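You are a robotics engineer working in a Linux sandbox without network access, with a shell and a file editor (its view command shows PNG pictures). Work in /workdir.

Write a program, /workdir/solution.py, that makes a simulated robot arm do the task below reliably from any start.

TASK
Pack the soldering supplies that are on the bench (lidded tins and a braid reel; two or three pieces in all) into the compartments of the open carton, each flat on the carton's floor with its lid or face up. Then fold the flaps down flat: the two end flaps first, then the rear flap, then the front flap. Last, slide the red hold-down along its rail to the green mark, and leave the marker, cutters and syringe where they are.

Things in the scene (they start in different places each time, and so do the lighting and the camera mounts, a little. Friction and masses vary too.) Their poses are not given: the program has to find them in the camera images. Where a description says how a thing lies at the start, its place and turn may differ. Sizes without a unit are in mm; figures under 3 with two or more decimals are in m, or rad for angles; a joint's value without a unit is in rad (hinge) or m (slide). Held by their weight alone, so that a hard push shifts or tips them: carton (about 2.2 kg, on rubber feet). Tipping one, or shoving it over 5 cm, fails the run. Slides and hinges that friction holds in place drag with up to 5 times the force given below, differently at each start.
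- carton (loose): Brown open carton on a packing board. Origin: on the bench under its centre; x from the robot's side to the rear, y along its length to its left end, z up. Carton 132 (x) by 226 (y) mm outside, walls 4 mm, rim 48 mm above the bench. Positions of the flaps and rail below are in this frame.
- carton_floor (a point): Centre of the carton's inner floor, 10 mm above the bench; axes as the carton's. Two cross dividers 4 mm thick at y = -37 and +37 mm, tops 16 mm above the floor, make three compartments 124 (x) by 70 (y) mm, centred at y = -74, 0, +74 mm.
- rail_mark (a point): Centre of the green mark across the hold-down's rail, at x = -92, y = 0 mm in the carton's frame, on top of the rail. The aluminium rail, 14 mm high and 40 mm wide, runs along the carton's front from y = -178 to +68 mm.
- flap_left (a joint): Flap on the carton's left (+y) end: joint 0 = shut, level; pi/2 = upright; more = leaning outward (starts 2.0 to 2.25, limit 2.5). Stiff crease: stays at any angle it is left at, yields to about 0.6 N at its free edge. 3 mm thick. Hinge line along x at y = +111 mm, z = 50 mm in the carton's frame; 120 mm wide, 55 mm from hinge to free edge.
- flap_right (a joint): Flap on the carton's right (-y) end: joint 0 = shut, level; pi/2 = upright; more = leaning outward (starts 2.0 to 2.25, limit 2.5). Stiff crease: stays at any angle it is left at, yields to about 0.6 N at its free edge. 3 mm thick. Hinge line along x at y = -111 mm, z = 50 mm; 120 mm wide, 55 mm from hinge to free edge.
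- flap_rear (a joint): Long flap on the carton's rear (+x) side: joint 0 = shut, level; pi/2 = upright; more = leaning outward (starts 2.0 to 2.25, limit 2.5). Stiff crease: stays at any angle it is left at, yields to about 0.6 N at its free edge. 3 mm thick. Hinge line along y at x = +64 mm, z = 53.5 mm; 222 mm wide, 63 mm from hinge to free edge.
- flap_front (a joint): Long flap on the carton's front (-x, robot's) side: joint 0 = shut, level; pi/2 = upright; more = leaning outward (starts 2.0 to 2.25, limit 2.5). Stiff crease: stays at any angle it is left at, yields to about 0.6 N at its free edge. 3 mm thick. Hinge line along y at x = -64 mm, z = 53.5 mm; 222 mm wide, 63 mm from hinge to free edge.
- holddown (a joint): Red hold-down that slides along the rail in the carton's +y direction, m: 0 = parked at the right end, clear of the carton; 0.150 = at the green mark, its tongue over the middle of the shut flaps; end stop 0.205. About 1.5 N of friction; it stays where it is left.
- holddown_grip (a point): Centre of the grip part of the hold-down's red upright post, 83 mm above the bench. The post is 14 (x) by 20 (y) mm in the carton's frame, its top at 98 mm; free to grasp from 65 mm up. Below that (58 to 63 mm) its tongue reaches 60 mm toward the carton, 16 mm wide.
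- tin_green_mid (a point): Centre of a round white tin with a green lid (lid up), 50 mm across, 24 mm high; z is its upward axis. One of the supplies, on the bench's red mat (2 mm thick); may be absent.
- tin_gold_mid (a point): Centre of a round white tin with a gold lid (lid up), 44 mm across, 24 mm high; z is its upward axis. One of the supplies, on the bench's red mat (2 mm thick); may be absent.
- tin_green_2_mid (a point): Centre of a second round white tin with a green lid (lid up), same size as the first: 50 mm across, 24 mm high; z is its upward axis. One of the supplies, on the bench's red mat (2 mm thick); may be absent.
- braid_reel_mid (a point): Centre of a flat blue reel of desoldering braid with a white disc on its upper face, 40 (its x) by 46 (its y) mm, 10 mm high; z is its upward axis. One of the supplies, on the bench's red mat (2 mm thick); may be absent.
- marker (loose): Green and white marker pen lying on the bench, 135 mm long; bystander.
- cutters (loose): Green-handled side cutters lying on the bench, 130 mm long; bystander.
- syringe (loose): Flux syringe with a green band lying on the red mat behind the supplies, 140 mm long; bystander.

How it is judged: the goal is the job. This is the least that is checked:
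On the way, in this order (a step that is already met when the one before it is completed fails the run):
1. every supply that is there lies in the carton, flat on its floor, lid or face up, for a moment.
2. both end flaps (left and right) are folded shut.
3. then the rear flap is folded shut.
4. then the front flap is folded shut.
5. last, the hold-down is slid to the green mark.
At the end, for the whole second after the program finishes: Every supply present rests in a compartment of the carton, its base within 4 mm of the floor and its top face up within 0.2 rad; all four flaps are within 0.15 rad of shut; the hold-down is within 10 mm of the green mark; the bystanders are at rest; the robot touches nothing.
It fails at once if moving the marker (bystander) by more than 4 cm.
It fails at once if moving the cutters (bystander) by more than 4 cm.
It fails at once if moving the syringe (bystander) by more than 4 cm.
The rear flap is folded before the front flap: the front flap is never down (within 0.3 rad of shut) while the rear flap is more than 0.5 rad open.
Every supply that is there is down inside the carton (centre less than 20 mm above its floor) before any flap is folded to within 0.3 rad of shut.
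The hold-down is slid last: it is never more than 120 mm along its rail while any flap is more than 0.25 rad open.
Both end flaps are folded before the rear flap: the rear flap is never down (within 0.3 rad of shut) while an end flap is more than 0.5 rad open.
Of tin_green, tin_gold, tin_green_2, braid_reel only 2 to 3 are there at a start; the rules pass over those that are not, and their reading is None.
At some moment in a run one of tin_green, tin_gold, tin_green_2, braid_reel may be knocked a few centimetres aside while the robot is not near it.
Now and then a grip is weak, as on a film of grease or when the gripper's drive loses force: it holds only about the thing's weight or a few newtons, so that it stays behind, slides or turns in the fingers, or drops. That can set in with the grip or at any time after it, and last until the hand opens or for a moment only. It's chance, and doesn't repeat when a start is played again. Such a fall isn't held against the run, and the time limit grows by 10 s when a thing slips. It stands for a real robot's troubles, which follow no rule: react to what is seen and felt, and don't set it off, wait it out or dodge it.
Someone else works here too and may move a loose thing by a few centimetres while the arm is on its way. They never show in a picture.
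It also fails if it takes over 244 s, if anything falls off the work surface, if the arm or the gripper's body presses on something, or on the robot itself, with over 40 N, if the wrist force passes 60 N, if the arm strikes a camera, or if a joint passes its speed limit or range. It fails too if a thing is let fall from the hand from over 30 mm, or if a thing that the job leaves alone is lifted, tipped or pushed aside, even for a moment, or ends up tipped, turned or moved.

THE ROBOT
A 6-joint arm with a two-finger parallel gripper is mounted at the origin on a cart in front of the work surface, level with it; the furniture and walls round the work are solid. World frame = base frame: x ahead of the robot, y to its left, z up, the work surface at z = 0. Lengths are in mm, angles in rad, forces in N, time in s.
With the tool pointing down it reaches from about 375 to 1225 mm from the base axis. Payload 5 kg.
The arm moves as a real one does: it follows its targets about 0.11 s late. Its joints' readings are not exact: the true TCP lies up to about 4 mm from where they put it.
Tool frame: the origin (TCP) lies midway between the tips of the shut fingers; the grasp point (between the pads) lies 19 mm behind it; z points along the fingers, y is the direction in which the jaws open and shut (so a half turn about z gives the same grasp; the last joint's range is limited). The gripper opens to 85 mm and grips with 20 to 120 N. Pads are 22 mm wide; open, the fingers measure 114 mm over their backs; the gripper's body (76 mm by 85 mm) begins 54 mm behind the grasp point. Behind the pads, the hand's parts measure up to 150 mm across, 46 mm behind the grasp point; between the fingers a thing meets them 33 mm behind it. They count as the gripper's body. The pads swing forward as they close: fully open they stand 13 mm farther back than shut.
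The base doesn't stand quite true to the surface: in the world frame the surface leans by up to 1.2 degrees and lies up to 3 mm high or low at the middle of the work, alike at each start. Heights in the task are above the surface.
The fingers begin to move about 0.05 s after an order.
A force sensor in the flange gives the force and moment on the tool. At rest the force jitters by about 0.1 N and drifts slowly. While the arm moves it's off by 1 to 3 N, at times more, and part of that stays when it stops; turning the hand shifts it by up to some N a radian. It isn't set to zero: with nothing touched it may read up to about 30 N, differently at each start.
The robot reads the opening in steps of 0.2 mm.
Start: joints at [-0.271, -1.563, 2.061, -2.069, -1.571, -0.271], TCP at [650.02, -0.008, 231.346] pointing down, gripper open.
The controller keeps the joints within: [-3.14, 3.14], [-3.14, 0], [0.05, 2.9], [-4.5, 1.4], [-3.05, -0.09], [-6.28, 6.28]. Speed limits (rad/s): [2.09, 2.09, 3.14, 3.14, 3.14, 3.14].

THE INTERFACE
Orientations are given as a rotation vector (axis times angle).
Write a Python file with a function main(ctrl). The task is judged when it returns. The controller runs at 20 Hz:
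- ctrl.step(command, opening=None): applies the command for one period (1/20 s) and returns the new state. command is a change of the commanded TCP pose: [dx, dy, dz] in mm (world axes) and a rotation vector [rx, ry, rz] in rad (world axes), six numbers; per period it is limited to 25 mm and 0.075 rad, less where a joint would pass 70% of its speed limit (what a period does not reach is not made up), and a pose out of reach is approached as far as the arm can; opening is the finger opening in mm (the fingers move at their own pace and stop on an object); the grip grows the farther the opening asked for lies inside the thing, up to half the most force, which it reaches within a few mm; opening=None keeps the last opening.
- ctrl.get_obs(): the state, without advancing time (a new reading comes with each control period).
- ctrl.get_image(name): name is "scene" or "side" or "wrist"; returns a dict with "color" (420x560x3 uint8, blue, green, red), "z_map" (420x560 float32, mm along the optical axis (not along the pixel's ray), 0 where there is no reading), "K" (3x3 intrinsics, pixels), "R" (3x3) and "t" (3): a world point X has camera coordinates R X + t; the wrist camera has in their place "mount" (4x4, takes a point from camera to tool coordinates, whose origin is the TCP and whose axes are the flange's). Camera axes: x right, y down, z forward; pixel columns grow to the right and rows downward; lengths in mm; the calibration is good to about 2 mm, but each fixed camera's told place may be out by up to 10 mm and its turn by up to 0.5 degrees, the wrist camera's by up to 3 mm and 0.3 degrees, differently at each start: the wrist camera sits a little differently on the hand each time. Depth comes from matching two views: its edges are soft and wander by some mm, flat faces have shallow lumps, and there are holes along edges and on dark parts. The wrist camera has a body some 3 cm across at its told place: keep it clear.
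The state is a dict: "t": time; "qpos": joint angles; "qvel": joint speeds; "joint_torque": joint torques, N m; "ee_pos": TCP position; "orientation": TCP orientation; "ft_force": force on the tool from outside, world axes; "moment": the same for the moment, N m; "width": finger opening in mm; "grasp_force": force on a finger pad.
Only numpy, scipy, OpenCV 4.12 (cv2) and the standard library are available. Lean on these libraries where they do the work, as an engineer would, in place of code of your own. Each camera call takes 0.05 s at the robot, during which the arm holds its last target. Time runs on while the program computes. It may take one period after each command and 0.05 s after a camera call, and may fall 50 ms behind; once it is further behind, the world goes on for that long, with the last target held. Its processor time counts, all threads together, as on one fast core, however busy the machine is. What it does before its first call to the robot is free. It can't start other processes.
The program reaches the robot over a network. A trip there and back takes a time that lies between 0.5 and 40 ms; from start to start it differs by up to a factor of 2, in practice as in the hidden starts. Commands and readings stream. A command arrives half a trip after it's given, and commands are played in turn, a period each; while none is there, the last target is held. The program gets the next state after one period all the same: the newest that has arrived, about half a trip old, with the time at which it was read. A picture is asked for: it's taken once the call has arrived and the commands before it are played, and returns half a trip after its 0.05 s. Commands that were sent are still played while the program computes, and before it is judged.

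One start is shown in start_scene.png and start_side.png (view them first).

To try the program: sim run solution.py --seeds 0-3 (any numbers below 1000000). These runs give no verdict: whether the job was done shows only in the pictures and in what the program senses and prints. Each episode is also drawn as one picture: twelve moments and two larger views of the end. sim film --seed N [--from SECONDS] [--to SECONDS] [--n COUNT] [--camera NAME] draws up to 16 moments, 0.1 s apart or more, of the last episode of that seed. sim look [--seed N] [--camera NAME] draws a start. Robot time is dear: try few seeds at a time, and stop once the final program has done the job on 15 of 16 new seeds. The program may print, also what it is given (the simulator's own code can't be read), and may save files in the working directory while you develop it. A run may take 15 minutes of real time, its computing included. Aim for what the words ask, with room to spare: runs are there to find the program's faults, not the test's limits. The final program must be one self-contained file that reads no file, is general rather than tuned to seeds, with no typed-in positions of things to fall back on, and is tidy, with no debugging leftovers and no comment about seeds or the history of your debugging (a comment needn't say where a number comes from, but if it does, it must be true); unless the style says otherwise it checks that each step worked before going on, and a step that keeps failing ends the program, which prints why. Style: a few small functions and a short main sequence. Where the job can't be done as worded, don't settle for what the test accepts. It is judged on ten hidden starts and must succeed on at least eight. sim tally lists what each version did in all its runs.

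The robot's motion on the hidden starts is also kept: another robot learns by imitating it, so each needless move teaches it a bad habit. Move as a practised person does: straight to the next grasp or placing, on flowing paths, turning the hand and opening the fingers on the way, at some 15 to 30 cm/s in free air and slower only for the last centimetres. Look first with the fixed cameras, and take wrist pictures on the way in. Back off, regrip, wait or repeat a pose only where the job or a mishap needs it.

View /workdir/start_scene.png

View /workdir/start_side.png

```bash
cd /workdir; ls -la; sim --help; sim run --help; sim film --help; sim look --help; nproc; python3 -V
```

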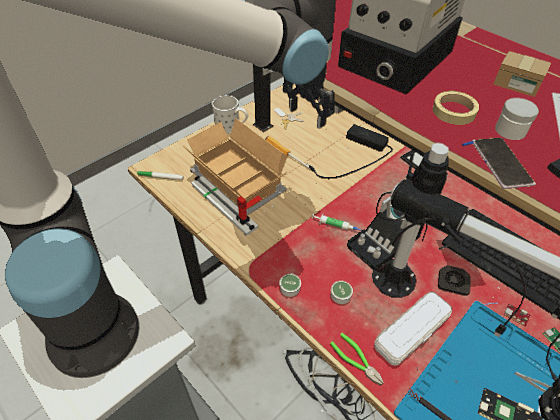

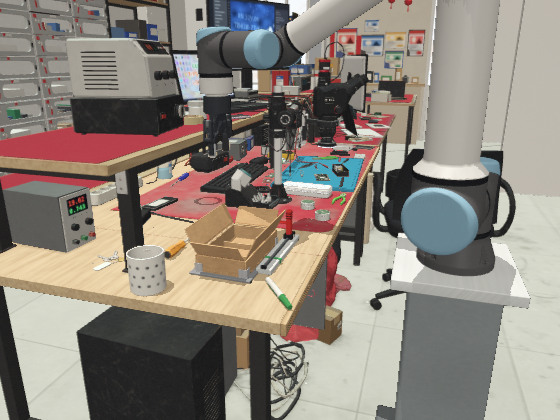

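```text
total 784
drwxr-xr-x  3 agent agent   4096 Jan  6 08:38 .
drwxr-xr-x 23 root  root    4096 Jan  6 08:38 ..
drwxr-xr-x  2 agent agent   4096 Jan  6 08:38 pics
-rw-r--r--  1 agent agent 450535 Jan  1  1970 start_scene.png
-rw-r--r--  1 agent agent 338134 Jan  1  1970 start_side.png
usage: sim [-h] {run,look,film,tally} ...

positional arguments:
  {run,look,film,tally}

options:
  -h, --help            show this help message and exit
usage: sim run [-h] [--seeds SEEDS] [--film] program

positional arguments:
  program

options:
  -h, --help     show this help message and exit
  --seeds SEEDS
  --film
usage: sim film [-h] [--seed SEED] [--from START] [--to STOP] [--n N]
                [--camera CAMERA]

options:
  -h, --help       show this help message and exit
  --seed SEED
  --from START
  --to STOP
  --n N
  --camera CAMERA
usage: sim look [-h] [--seed SEED] [--camera CAMERA]

options:
  -h, --help       show this help message and exit
  --seed SEED
  --camera CAMERA
4
Python 3.13.15
```

```bash
cd /workdir; mkdir -p data; cat > probe.py <<'E'
import numpy as np, pickle, time, os
def main(ctrl):
    o=ctrl.get_obs(); print(o)
    d={n:ctrl.get_image(n) for n in ("scene","side","wrist")}
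    d['obs']=o
    for n in ("scene","side"):
        print(n,d[n]['K'],d[n]['R'],-np.array(d[n]['R']).T@d[n]['t'])
    print(d['wrist']['K'],d['wrist']['mount'])
    k=len(os.listdir('data'))
    pickle.dump(d,open(f'data/s_{time.time_ns()}.pkl','wb'))
E
sim run probe.py --seeds 0-5; ls data pics
```

```text
seed 0: ran (1.53 s)
  peaks (forces smoothed over 0.04 s; joint_speed as a share of its limit): {'wrist_N': 0.03, 'joint_speed': 0.0}
  printed:
    {'t': 0.0, 'qpos': array([-0.27100201, -1.56330085,  2.06120342, -2.06879915, -1.57079952,
           -0.27100537]), 'qvel': array([ 0.00194975, -0.00109416, -0.0031944 , -0.0019958 , -0.00209292,
           -0.00013725]), 'joint_torque': array([ 3.73626852e-01, -4.25045865e+01, -4.12589810e+01, -4.12112659e+00,
            9.20583526e-03,  9.11097496e-03]), 'ee_pos': array([ 6.50017648e+02, -9.03274296e-03,  2.31344454e+02]), 'orientation': array([3.14156274e+00, 5.28023803e-06, 1.50395745e-04]), 'ft_force': array([  6.55478923,  12.33183172, -20.63881891]), 'moment': array([ 0.22671527, -0.17126434, -0.02972121]), 'grasp_force': 0.0, 'width': 85.47}
    scene [[454.85239422   0.         280.247538  ]
     [  0.         454.85239422 212.32093111]
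     [  0.           0.           1.        ]] [[ 0.71444906 -0.6994147  -0.01953504]
     [-0.53633047 -0.52950189 -0.65724986]
     [ 0.44934637  0.48004878 -0.75341954]] [ -19.49663094 -602.32544429  923.89642939]
    side [[454.94599861   0.         277.60857878]
     [  0.         454.94599861 206.47118812]
     [  0.           0.           1.        ]] [[-0.9567638  -0.29052916 -0.01399395]
     [-0.0723255   0.28422955 -0.95602436]
     [ 0.28173045 -0.91367739 -0.29295321]] [ 117.31583131 1156.96470429  464.81866869]
    [[302.50359136   0.         283.00024615]
     [  0.         302.50359136 205.26093781]
     [  0.           0.           1.        ]] [[ 2.69123929e-04 -9.47669164e-01 -3.19253947e-01  8.24889470e+01]
     [ 9.99999942e-01  1.88066894e-04  2.84722298e-04  8.93076658e+00]
     [-2.09781444e-04 -3.19254005e-01  9.47669160e-01 -1.41743022e+02]
     [ 0.00000000e+00  0.00000000e+00  0.00000000e+00  1.00000000e+00]]
seed 1: ran (1.51 s)
  peaks (forces smoothed over 0.04 s; joint_speed as a share of its limit): {'wrist_N': 0.03, 'joint_speed': 0.0}
  printed:
    {'t': 0.0, 'qpos': array([-0.27099959, -1.56329864,  2.06120005, -2.06880156, -1.57079883,
           -0.27099897]), 'qvel': array([-0.00064378,  0.0007341 , -0.00264125, -0.00059099,  0.00512407,
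            0.00313519]), 'joint_torque': array([ 3.78548293e-01, -4.25343464e+01, -4.12477485e+01, -4.11775624e+00,
            3.42844055e-02,  2.11671605e-02]), 'ee_pos': array([ 6.50020309e+02, -7.99462056e-03,  2.31345451e+02]), 'orientation': array([ 3.14156244e+00, -9.68603894e-07,  1.56076236e-04]), 'ft_force': array([  1.76279407, -11.94628676,  -5.32712473]), 'moment': array([-0.030903  ,  0.07986126, -0.18047302]), 'grasp_force': 0.0, 'width': 85.47}
    scene [[454.85239422   0.         280.247538  ]
     [  0.         454.85239422 212.32093111]
     [  0.           0.           1.        ]] [[ 0.72191676 -0.69197311  0.00306662]
     [-0.51470496 -0.53992922 -0.66599943]
     [ 0.46250946  0.47921775 -0.74594594]] [  -1.59046828 -582.77868508  922.69736793]
    side [[454.94599861   0.         277.60857878]
     [  0.         454.94599861 206.47118812]
     [  0.           0.           1.        ]] [[-0.96211232 -0.27252515 -0.00836181]
     [-0.07715138  0.30153098 -0.9503298 ]
     [ 0.26151012 -0.91367889 -0.31113236]] [ 134.91737145 1161.67038826  488.54526428]
    [[302.50359136   0.         283.00024615]
     [  0.         302.50359136 205.26093781]
     [  0.           0.           1.        ]] [[ 2.69123929e-04 -9.47669164e-01 -3.19253947e-01  8.24892870e+01]
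     [ 9.99999942e-01  1.88066894e-04  2.84722298e-04  8.92818958e+00]
     [-2.09781444e-04 -3.19254005e-01  9.47669160e-01 -1.41744017e+02]
     [ 0.00000000e+00  0.00000000e+00  0.00000000e+00  1.00000000e+00]]
seed 2: ran (1.53 s)
  peaks (forces smoothed over 0.04 s; joint_speed as a share of its limit): {'wrist_N': 0.03, 'joint_speed': 0.0}
  printed:
    {'t': 0.0, 'qpos': array([-0.27099633, -1.56329856,  2.06120161, -2.06879938, -1.57080146,
           -0.27099703]), 'qvel': array([-0.00111148, -0.0016075 ,  0.00294638,  0.00091828,  0.0033068 ,
           -0.00289498]), 'joint_torque': array([ 3.73708381e-01, -4.25543514e+01, -4.12598679e+01, -4.12157902e+00,
            1.12651223e-02, -1.63147535e-02]), 'ee_pos': array([ 6.50018656e+02, -6.21136635e-03,  2.31344171e+02]), 'orientation': array([3.14156093e+00, 1.09660258e-06, 1.49188978e-04]), 'ft_force': array([ -0.49246701,  -4.39607182, -17.76223846]), 'moment': array([ 0.30660136, -0.02902325, -0.00048472]), 'grasp_force': 0.0, 'width': 85.47}
    scene [[454.85239422   0.         280.247538  ]
     [  0.         454.85239422 212.32093111]
     [  0.           0.           1.        ]] [[ 0.72660528 -0.68702629  0.00629667]
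     [-0.51420995 -0.54986569 -0.65820654]
     [ 0.45566752  0.47501854 -0.75281107]] [ -25.4613231  -599.37725661  928.48343561]
    side [[454.94599861   0.         277.60857878]
     [  0.         454.94599861 206.47118812]
     [  0.           0.           1.        ]] [[-0.95572219 -0.29282517 -0.02912937]
     [-0.06234204  0.29821962 -0.9524592 ]
     [ 0.28759097 -0.90847041 -0.30327043]] [ 141.11935709 1159.05899162  484.37818988]
    [[302.50359136   0.         283.00024615]
     [  0.         302.50359136 205.26093781]
     [  0.           0.           1.        ]] [[ 2.69123929e-04 -9.47669164e-01 -3.19253947e-01  8.24869477e+01]
     [ 9.99999942e-01  1.88066894e-04  2.84722298e-04  8.92509747e+00]
     [-2.09781444e-04 -3.19254005e-01  9.47669160e-01 -1.41745312e+02]
     [ 0.00000000e+00  0.00000000e+00  0.00000000e+00  1.00000000e+00]]
seed 3: ran (1.53 s)
  peaks (forces smoothed over 0.04 s; joint_speed as a share of its limit): {'wrist_N': 0.03, 'joint_speed': 0.0}
  printed:
    {'t': 0.0, 'qpos': array([-0.27099868, -1.56329899,  2.06119919, -2.06879965, -1.57079558,
           -0.27100025]), 'qvel': array([-0.00172912,  0.00194685,  0.00097185,  0.00166485,  0.00029338,
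           -0.00201424]), 'joint_torque': array([ 3.54713620e-01, -4.25879617e+01, -4.12649807e+01, -4.09611773e+00,
            2.19745377e-02, -3.22150562e-03]), 'ee_pos': array([ 6.50020478e+02, -6.47090474e-03,  2.31345978e+02]), 'orientation': array([3.14156577e+00, 2.46189793e-06, 1.56393997e-04]), 'ft_force': array([5.8784561 , 0.11359919, 0.81702562]), 'moment': array([-0.0044295 , -0.08114008,  0.01418038]), 'grasp_force': 0.0, 'width': 85.47}
    scene [[454.85239422   0.         280.247538  ]
     [  0.         454.85239422 212.32093111]
     [  0.           0.           1.        ]] [[ 0.75343265 -0.65697988  0.02677079]
     [-0.47940973 -0.57674638 -0.66146045]
     [ 0.45000616  0.48553173 -0.7495021 ]] [ -14.62449531 -586.77287632  933.01026606]
    side [[454.94599861   0.         277.60857878]
     [  0.         454.94599861 206.47118812]
     [  0.           0.           1.        ]] [[-0.94881956 -0.31483049  0.02496419]
     [-0.11843009  0.28141047 -0.95225126]
     [ 0.29277255 -0.90647113 -0.30429316]] [ 116.77478792 1158.37382573  481.68211301]
    [[302.50359136   0.         283.00024615]
     [  0.         302.50359136 205.26093781]
     [  0.           0.           1.        ]] [[ 2.69123929e-04 -9.47669164e-01 -3.19253947e-01  8.24889230e+01]
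     [ 9.99999942e-01  1.88066894e-04  2.84722298e-04  8.92913606e+00]
     [-2.09781444e-04 -3.19254005e-01  9.47669160e-01 -1.41743658e+02]
     [ 0.00000000e+00  0.00000000e+00  0.00000000e+00  1.00000000e+00]]
seed 4: ran (1.52 s)
  peaks (forces smoothed over 0.04 s; joint_speed as a share of its limit): {'wrist_N': 0.03, 'joint_speed': 0.0}
  printed:
    {'t': 0.0, 'qpos': array([-0.27099902, -1.56329854,  2.06120092, -2.06879771, -1.57079833,
           -0.27100041]), 'qvel': array([-0.0003356 ,  0.00096108, -0.00050536, -0.00210898, -0.00069674,
            0.00075488]), 'joint_torque': array([ 3.69750497e-01, -4.25719601e+01, -4.12650823e+01, -4.11257913e+00,
           -9.03108907e-03, -1.23860309e-02]), 'ee_pos': array([ 6.50018806e+02, -7.05471397e-03,  2.31344384e+02]), 'orientation': array([3.14156422e+00, 2.18710070e-06, 1.48993358e-04]), 'ft_force': array([-14.78578913,  -1.36149474,  -4.40071965]), 'moment': array([-0.01123201,  0.40696028, -0.07892156]), 'grasp_force': 0.0, 'width': 85.47}
    scene [[454.85239422   0.         280.247538  ]
     [  0.         454.85239422 212.32093111]
     [  0.           0.           1.        ]] [[ 0.72115862 -0.6927248   0.00791114]
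     [-0.52818735 -0.55718511 -0.64075181]
     [ 0.44827264  0.45790512 -0.76770732]] [  -8.62172352 -577.09412449  947.87327879]
    side [[454.94599861   0.         277.60857878]
     [  0.         454.94599861 206.47118812]
     [  0.           0.           1.        ]] [[-0.95050608 -0.30971352  0.02481375]
     [-0.1151213   0.27687374 -0.95398533]
     [ 0.28859188 -0.90962545 -0.2988248 ]] [ 123.747133   1161.5671514   489.17604788]
    [[302.50359136   0.         283.00024615]
     [  0.         302.50359136 205.26093781]
     [  0.           0.           1.        ]] [[ 2.69123929e-04 -9.47669164e-01 -3.19253947e-01  8.24899142e+01]
     [ 9.99999942e-01  1.88066894e-04  2.84722298e-04  8.92809833e+00]
     [-2.09781444e-04 -3.19254005e-01  9.47669160e-01 -1.41744034e+02]
     [ 0.00000000e+00  0.00000000e+00  0.00000000e+00  1.00000000e+00]]
seed 5: ran (1.52 s)
  peaks (forces smoothed over 0.04 s; joint_speed as a share of its limit): {'wrist_N': 0.03, 'joint_speed': 0.0}
  printed:
    {'t': 0.0, 'qpos': array([-0.2709985 , -1.5633011 ,  2.06120029, -2.06880334, -1.57079787,
           -0.27100345]), 'qvel': array([ 0.00109341,  0.00403112, -0.00126704, -0.00378231,  0.00219017,
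           -0.00019622]), 'joint_torque': array([ 3.71995336e-01, -4.26135548e+01, -4.12878137e+01, -4.10211892e+00,
           -1.51222470e-02,  1.05988807e-02]), 'ee_pos': array([ 6.50020630e+02, -7.08405028e-03,  2.31347056e+02]), 'orientation': array([3.14156230e+00, 7.77980194e-06, 1.62534908e-04]), 'ft_force': array([  2.71107514, -14.46436671,  -2.86830799]), 'moment': array([-0.98863028, -0.23608988,  0.24995299]), 'grasp_force': 0.0, 'width': 85.47}
    scene [[454.85239422   0.         280.247538  ]
     [  0.         454.85239422 212.32093111]
     [  0.           0.           1.        ]] [[ 0.70649958 -0.70770949 -0.00237108]
     [-0.52454137 -0.52138962 -0.67305959]
     [ 0.4750944   0.47676006 -0.73958445]] [ -10.68328819 -572.13967928  923.36818465]
    side [[454.94599861   0.         277.60857878]
     [  0.         454.94599861 206.47118812]
     [  0.           0.           1.        ]] [[-0.96074188 -0.27633671 -0.0247599 ]
     [-0.0630017   0.30420558 -0.95052078]
     [ 0.27019589 -0.91164521 -0.30967272]] [ 143.7187478  1151.01933696  476.73740577]
    [[302.50359136   0.         283.00024615]
     [  0.         302.50359136 205.26093781]
     [  0.           0.           1.        ]] [[ 2.69123929e-04 -9.47669164e-01 -3.19253947e-01  8.24867972e+01]
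     [ 9.99999942e-01  1.88066894e-04  2.84722298e-04  8.92675793e+00]
     [-2.09781444e-04 -3.19254005e-01  9.47669160e-01 -1.41744661e+02]
     [ 0.00000000e+00  0.00000000e+00  0.00000000e+00  1.00000000e+00]]
6 run
data:
s_1799224893137843600.pkl
s_1799224893139848632.pkl
s_1799224893170949794.pkl
s_1799224893208646291.pkl
s_1799224901015719105.pkl
s_1799224901236403823.pkl

pics:
```

```bash
cd /workdir; cat > v.py <<'E'
import numpy as np, pickle, glob, cv2
from scipy.spatial.transform import Rotation as Ro
def cloud(im,obs=None):
    K=im['K'];z=im['z_map'];v,u=np.mgrid[:z.shape[0],:z.shape[1]]
    P=np.stack([(u-K[0,2])/K[0,0]*z,(v-K[1,2])/K[1,1]*z,z],-1)
    if 'mount' in im:
        M=im['mount'];R=Ro.from_rotvec(obs['orientation']).as_matrix()
        return (P@M[:3,:3].T+M[:3,3])@R.T+obs['ee_pos']
    return (P-im['t'])@im['R']
def ortho(P,col,ok,x0=300,x1=900,y0=-400,y1=500,s=1.0,zmax=200):
    ok=ok&(P[...,2]<zmax)&(P[...,2]>-20)
    p=P[ok];c=col[ok];o=np.argsort(p[:,2]);p=p[o];c=c[o]
    H=int((x1-x0)*s);W=int((y1-y0)*s)
    img=np.zeros((H,W,3),np.uint8);h=img.copy()
    hc=cv2.applyColorMap(np.clip((p[:,2]+10)*2,0,255).astype(np.uint8)[:,None],cv2.COLORMAP_TURBO)[:,0]
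    r=((x1-p[:,0])*s).astype(int);q=((y1-p[:,1])*s).astype(int)
    k=(r>=0)&(r<H-2)&(q>=0)&(q<W-2)
    for a in range(3):
      for b in range(3):
        img[r[k]+a,q[k]+b]=c[k];h[r[k]+a,q[k]+b]=hc[k]
    return img,h
if __name__=='__main__':
    D=[pickle.load(open(f,'rb')) for f in sorted(glob.glob('data/s_*'))]
    cv2.imwrite('a.png',np.vstack([np.hstack([cv2.resize(d['scene']['color'][80:400,100:440],None,fx=2,fy=2,interpolation=cv2.INTER_CUBIC) for d in D[i:i+3]]) for i in (0,3)]))
    cv2.imwrite('b.png',np.vstack([np.hstack([d['wrist']['color'] for d in D[i:i+3]]) for i in (0,3)]))
    d=D[0]
    cv2.imwrite('c.png',np.vstack([np.hstack(ortho(cloud(d[n],d['obs']),d[n]['color'],d[n]['z_map']>0)) for n in ('scene','side','wrist')]))
E
python3 v.py
```

View /workdir/a.png

View /workdir/b.png

View /workdir/c.png

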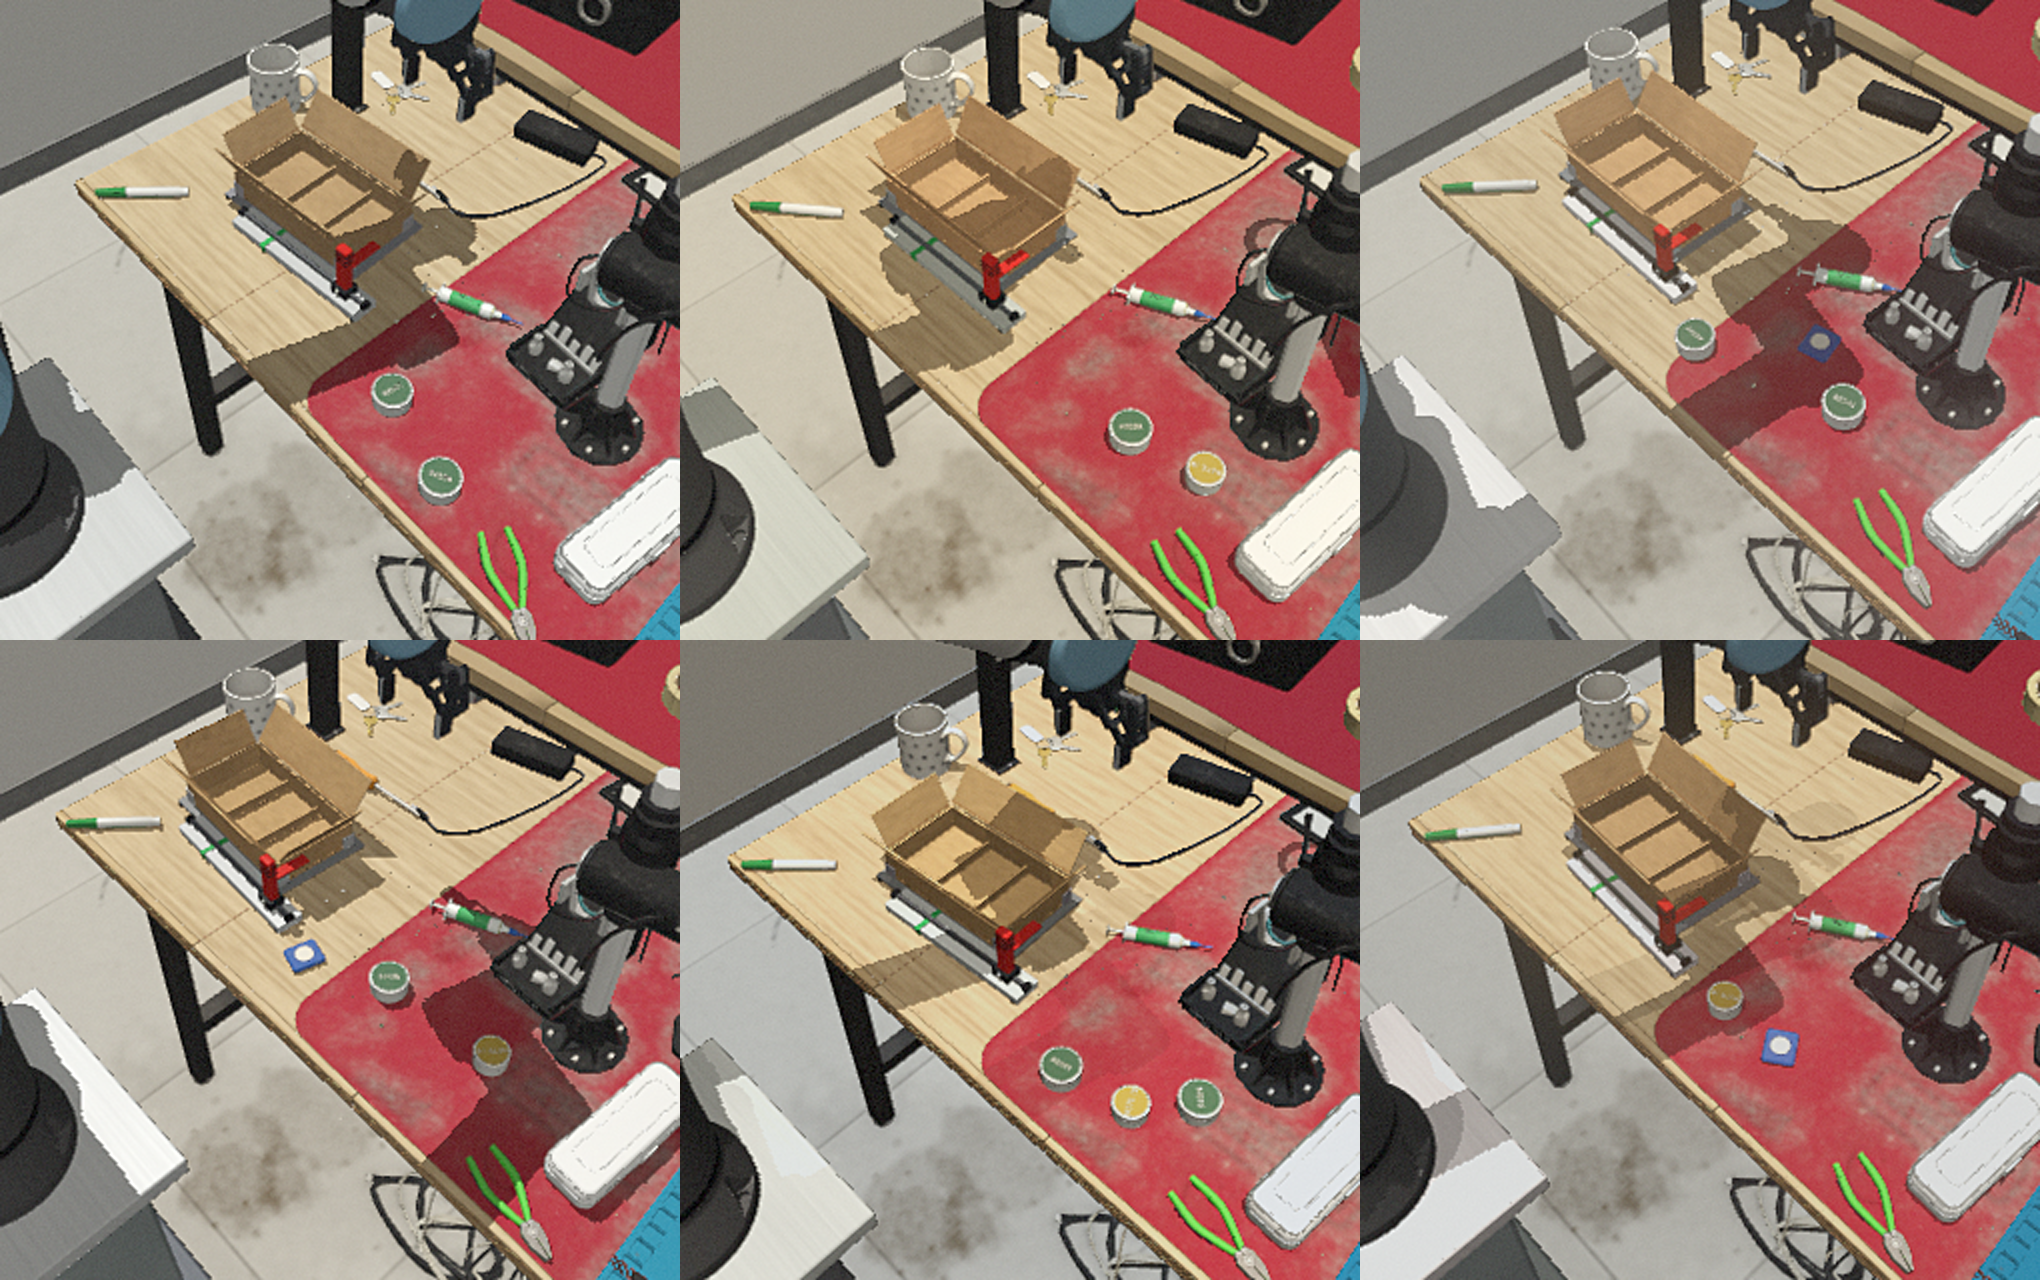

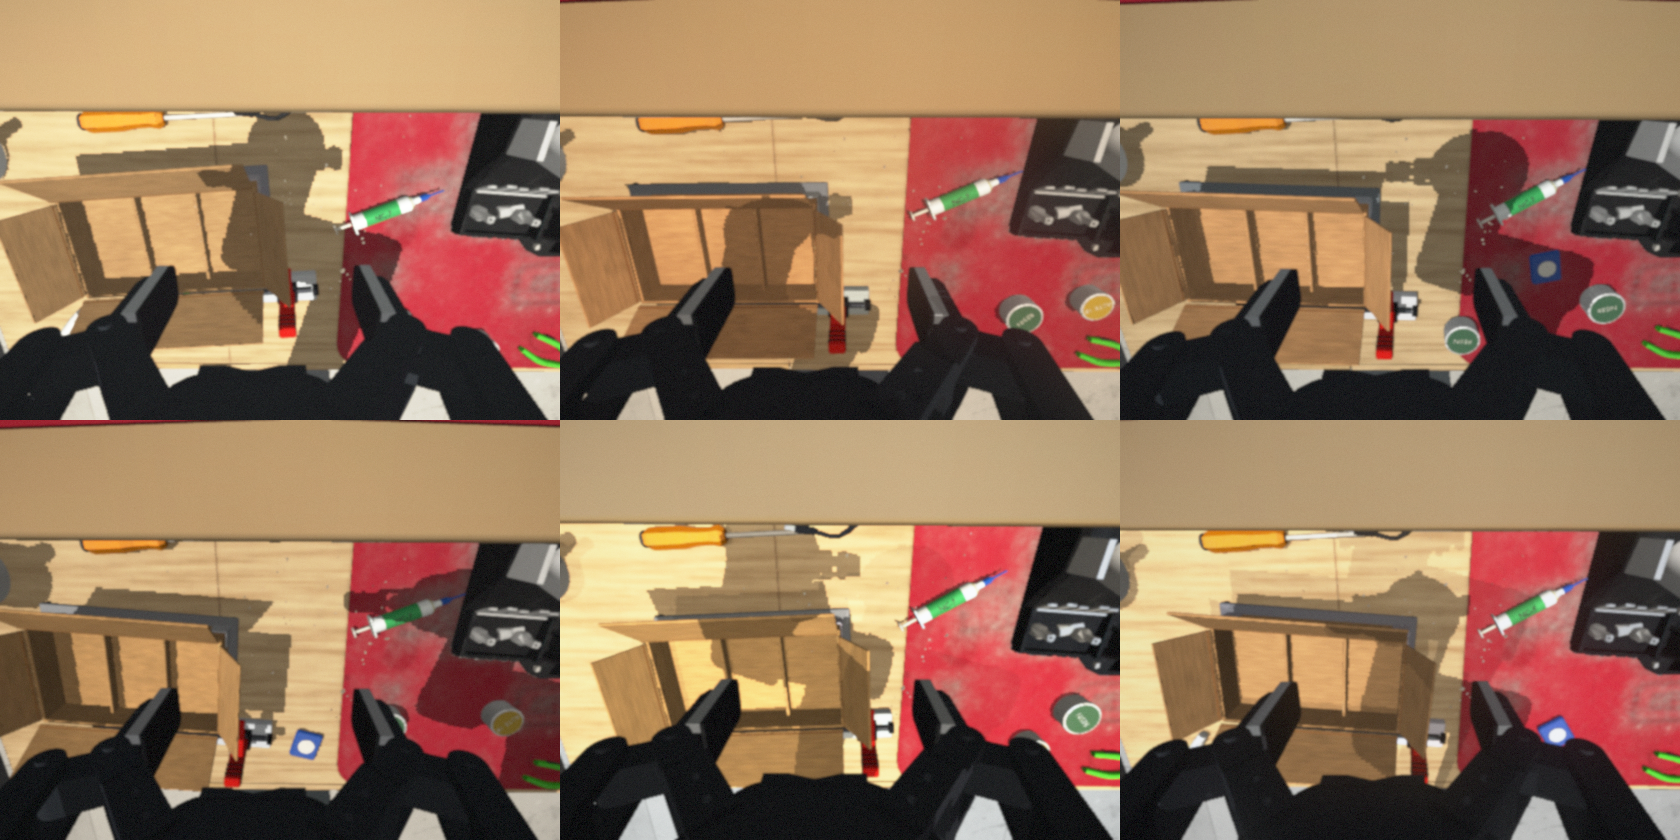

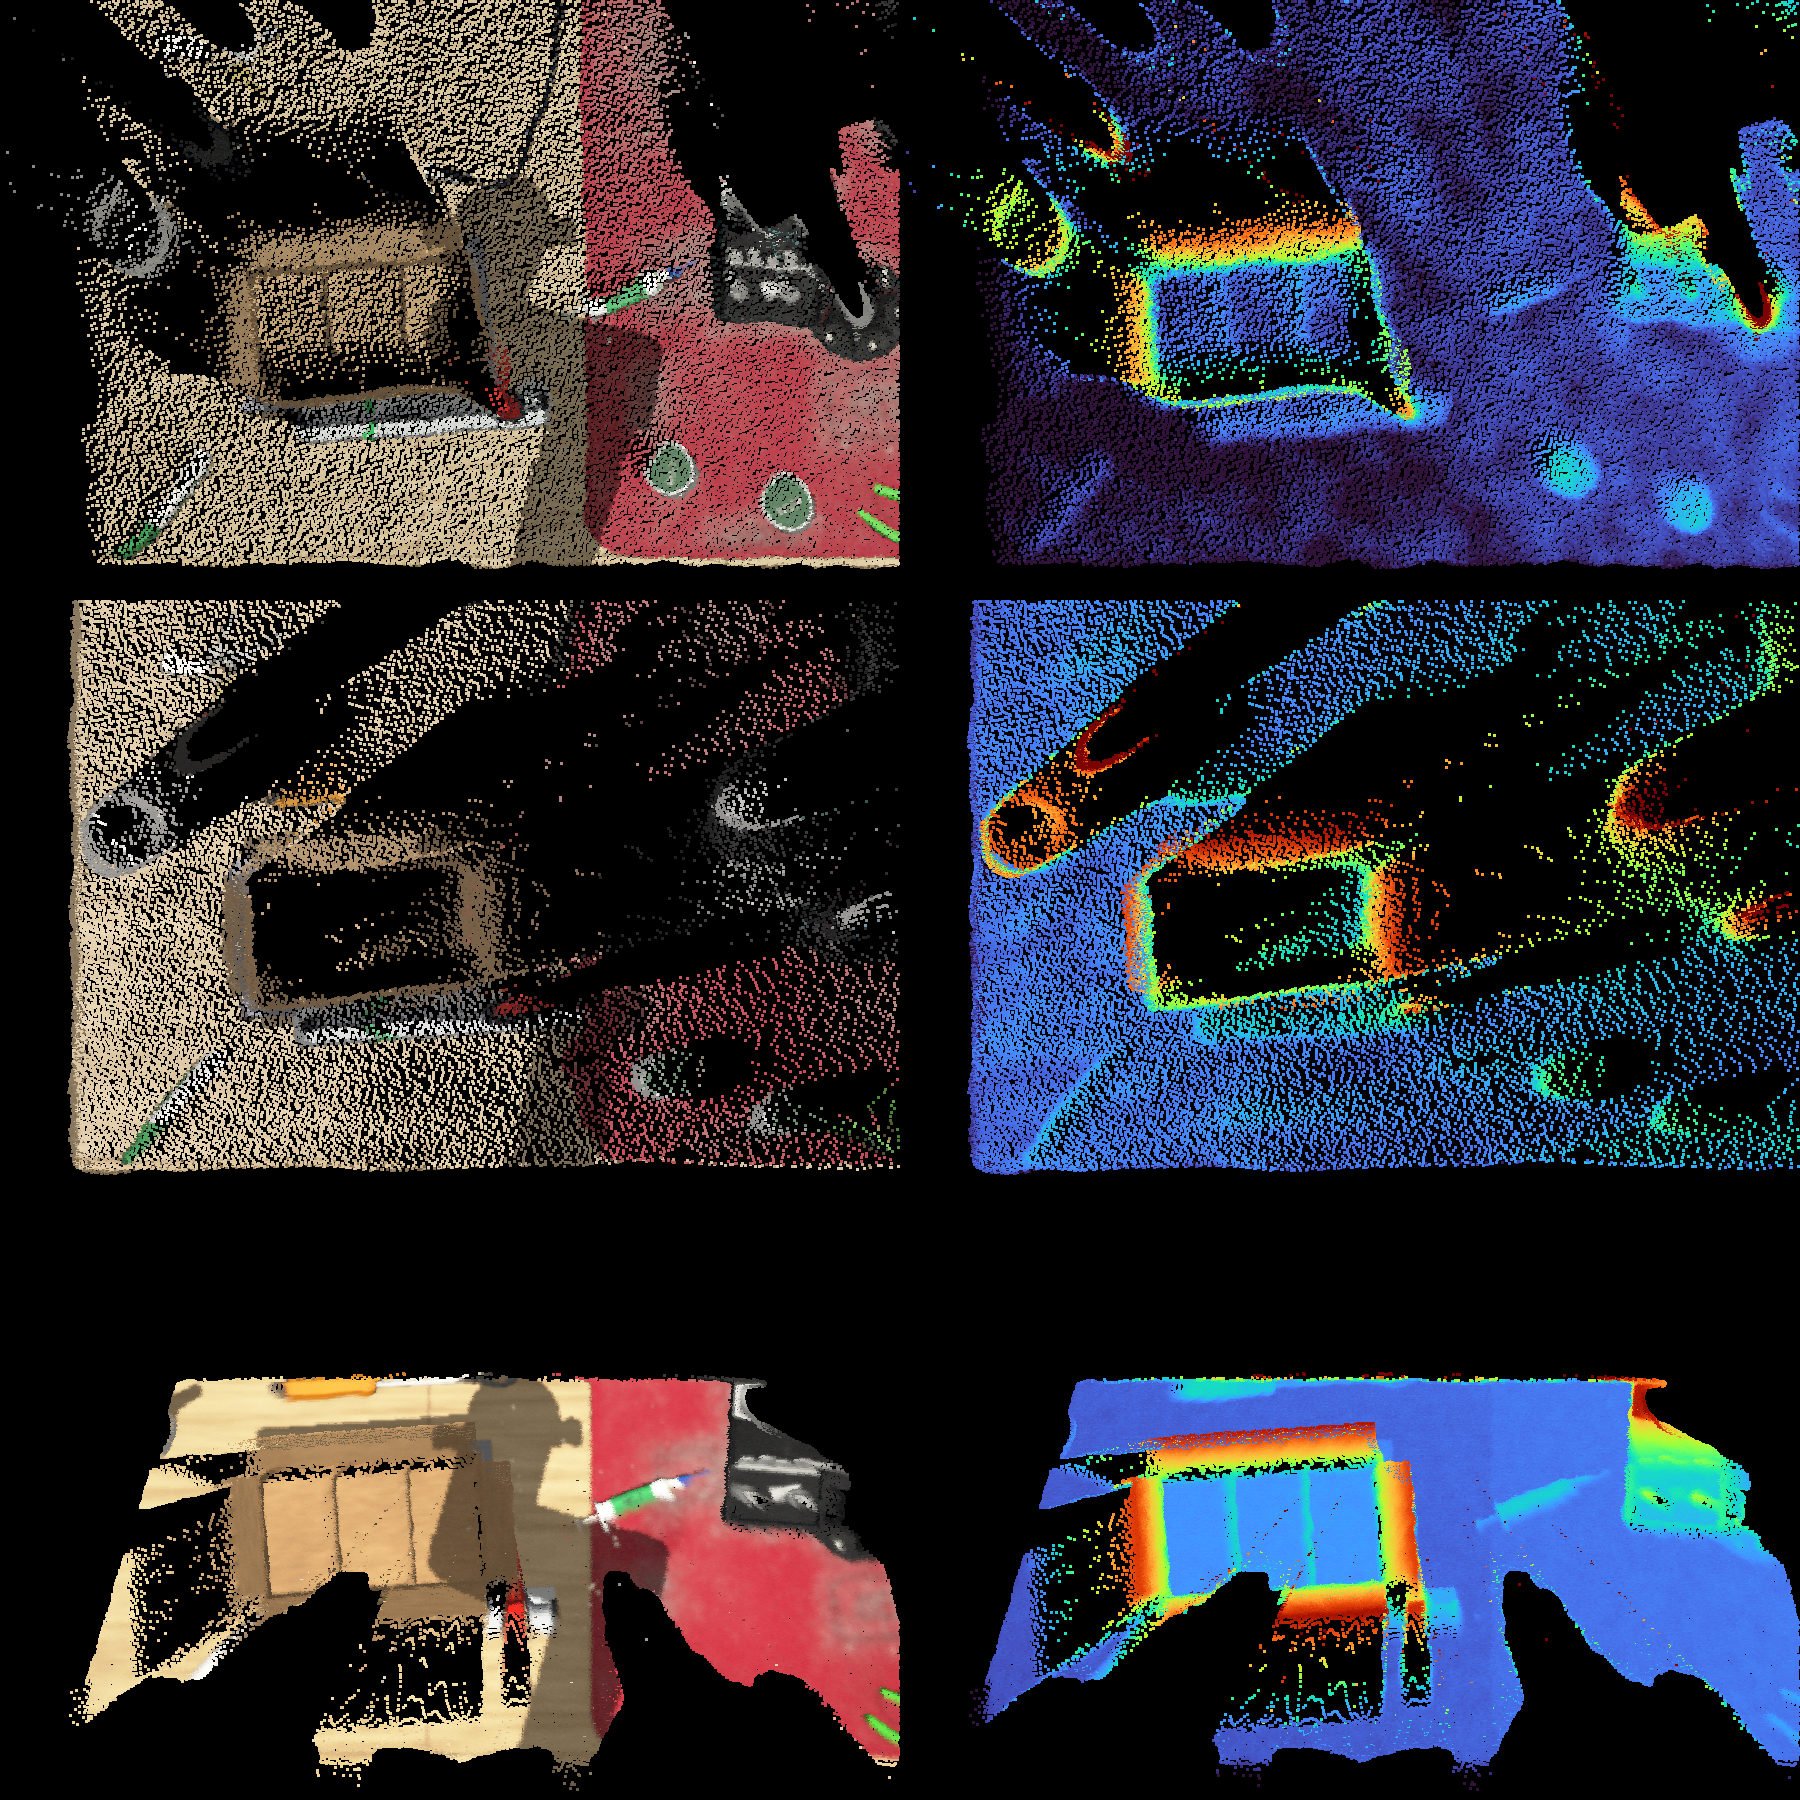

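```bash
cd /workdir; cat > v2.py <<'E'
from v import *
D=[pickle.load(open(f,'rb')) for f in sorted(glob.glob('data/s_*'))]
d=D[0]
P=np.vstack([cloud(d[n],d['obs'])[d[n]['z_map']>0] for n in ('scene','side','wrist')])
C=np.vstack([d[n]['color'][d[n]['z_map']>0] for n in ('scene','side','wrist')])
def view(a,b,ra,rb,sel,key):
    p=P[sel];c=C[sel];o=np.argsort(key[sel]);p=p[o];c=c[o]
    img=np.full((rb[1]-rb[0],ra[1]-ra[0],3),255,np.uint8)
    q=(p[:,a]-ra[0]).astype(int);r=(rb[1]-p[:,b]).astype(int)
    k=(q>=0)&(q<img.shape[1]-2)&(r>=0)&(r<img.shape[0]-2)
    for i in range(2):
        for j in range(2): img[r[k]+i,q[k]+j]=c[k]
    for x in range(ra[0],ra[1],100):
        cv2.line(img,(x-ra[0],0),(x-ra[0],2000),(255,0,0));cv2.putText(img,str(x),(x-ra[0],12),0,.4,(0,0,0))
    for x in range(rb[0],rb[1],100):
        cv2.line(img,(0,rb[1]-x),(2000,rb[1]-x),(255,0,0));cv2.putText(img,str(x),(0,rb[1]-x),0,.4,(0,0,0))
    return img
a=view(0,2,(200,1100),(-100,700),(P[:,1]>-120)&(P[:,1]<500),-P[:,1])
b=view(0,2,(200,1100),(-100,700),(P[:,1]<-120)&(P[:,1]>-600),P[:,1])
c=view(0,1,(200,1100),(-700,500),(P[:,2]>110)&(P[:,2]<480),P[:,2])
e=view(0,1,(200,1100),(-700,500),(P[:,2]>-30)&(P[:,2]<110),P[:,2])
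cv2.imwrite('a.png',np.vstack([np.hstack([a,b]),np.hstack([c,e])]))
for d in D:
    W=cloud(d['wrist'],d['obs']); print(W[100,280],W[90,280],W[50,280],W[2,280])
E
python3 v2.py
```

View /workdir/a.png

```text
[733.31361171  -8.18550415 291.40409305] [735.70929741  -8.19003374 291.14157466] [744.76218192  -8.22020003 291.57380148] [754.85293058  -8.24684702 291.29404077]
[733.32157647  -8.17897619 290.62766111] [735.74150466  -8.18321401 290.32495333] [744.92444618  -8.21138784 290.49650773] [755.2595002   -8.23501235 289.80697737]
[733.32290817  -8.17855153 290.21729559] [735.76767461  -8.17983253 289.58498433] [744.96053339  -8.21239077 290.23602433] [755.68068215  -8.22524449 288.25343323]
[733.33319916  -8.15991123 289.09476471] [735.76793492  -8.17118178 289.5556124 ] [745.11593259  -8.19498242 289.19874409] [755.33933119  -8.22735235 289.50081454]
[733.33771337  -8.15930172 288.78365089] [735.82474393  -8.16064166 288.14484734] [745.30753312  -8.18616084 287.93753488] [755.71559572  -8.2180374  288.13223476]
[733.35583632  -8.14609402 287.14520038] [735.82946993  -8.16168137 288.06498662] [745.22445368  -8.19283916 288.4971944 ] [756.05910211  -8.20936759 286.87754892]
```

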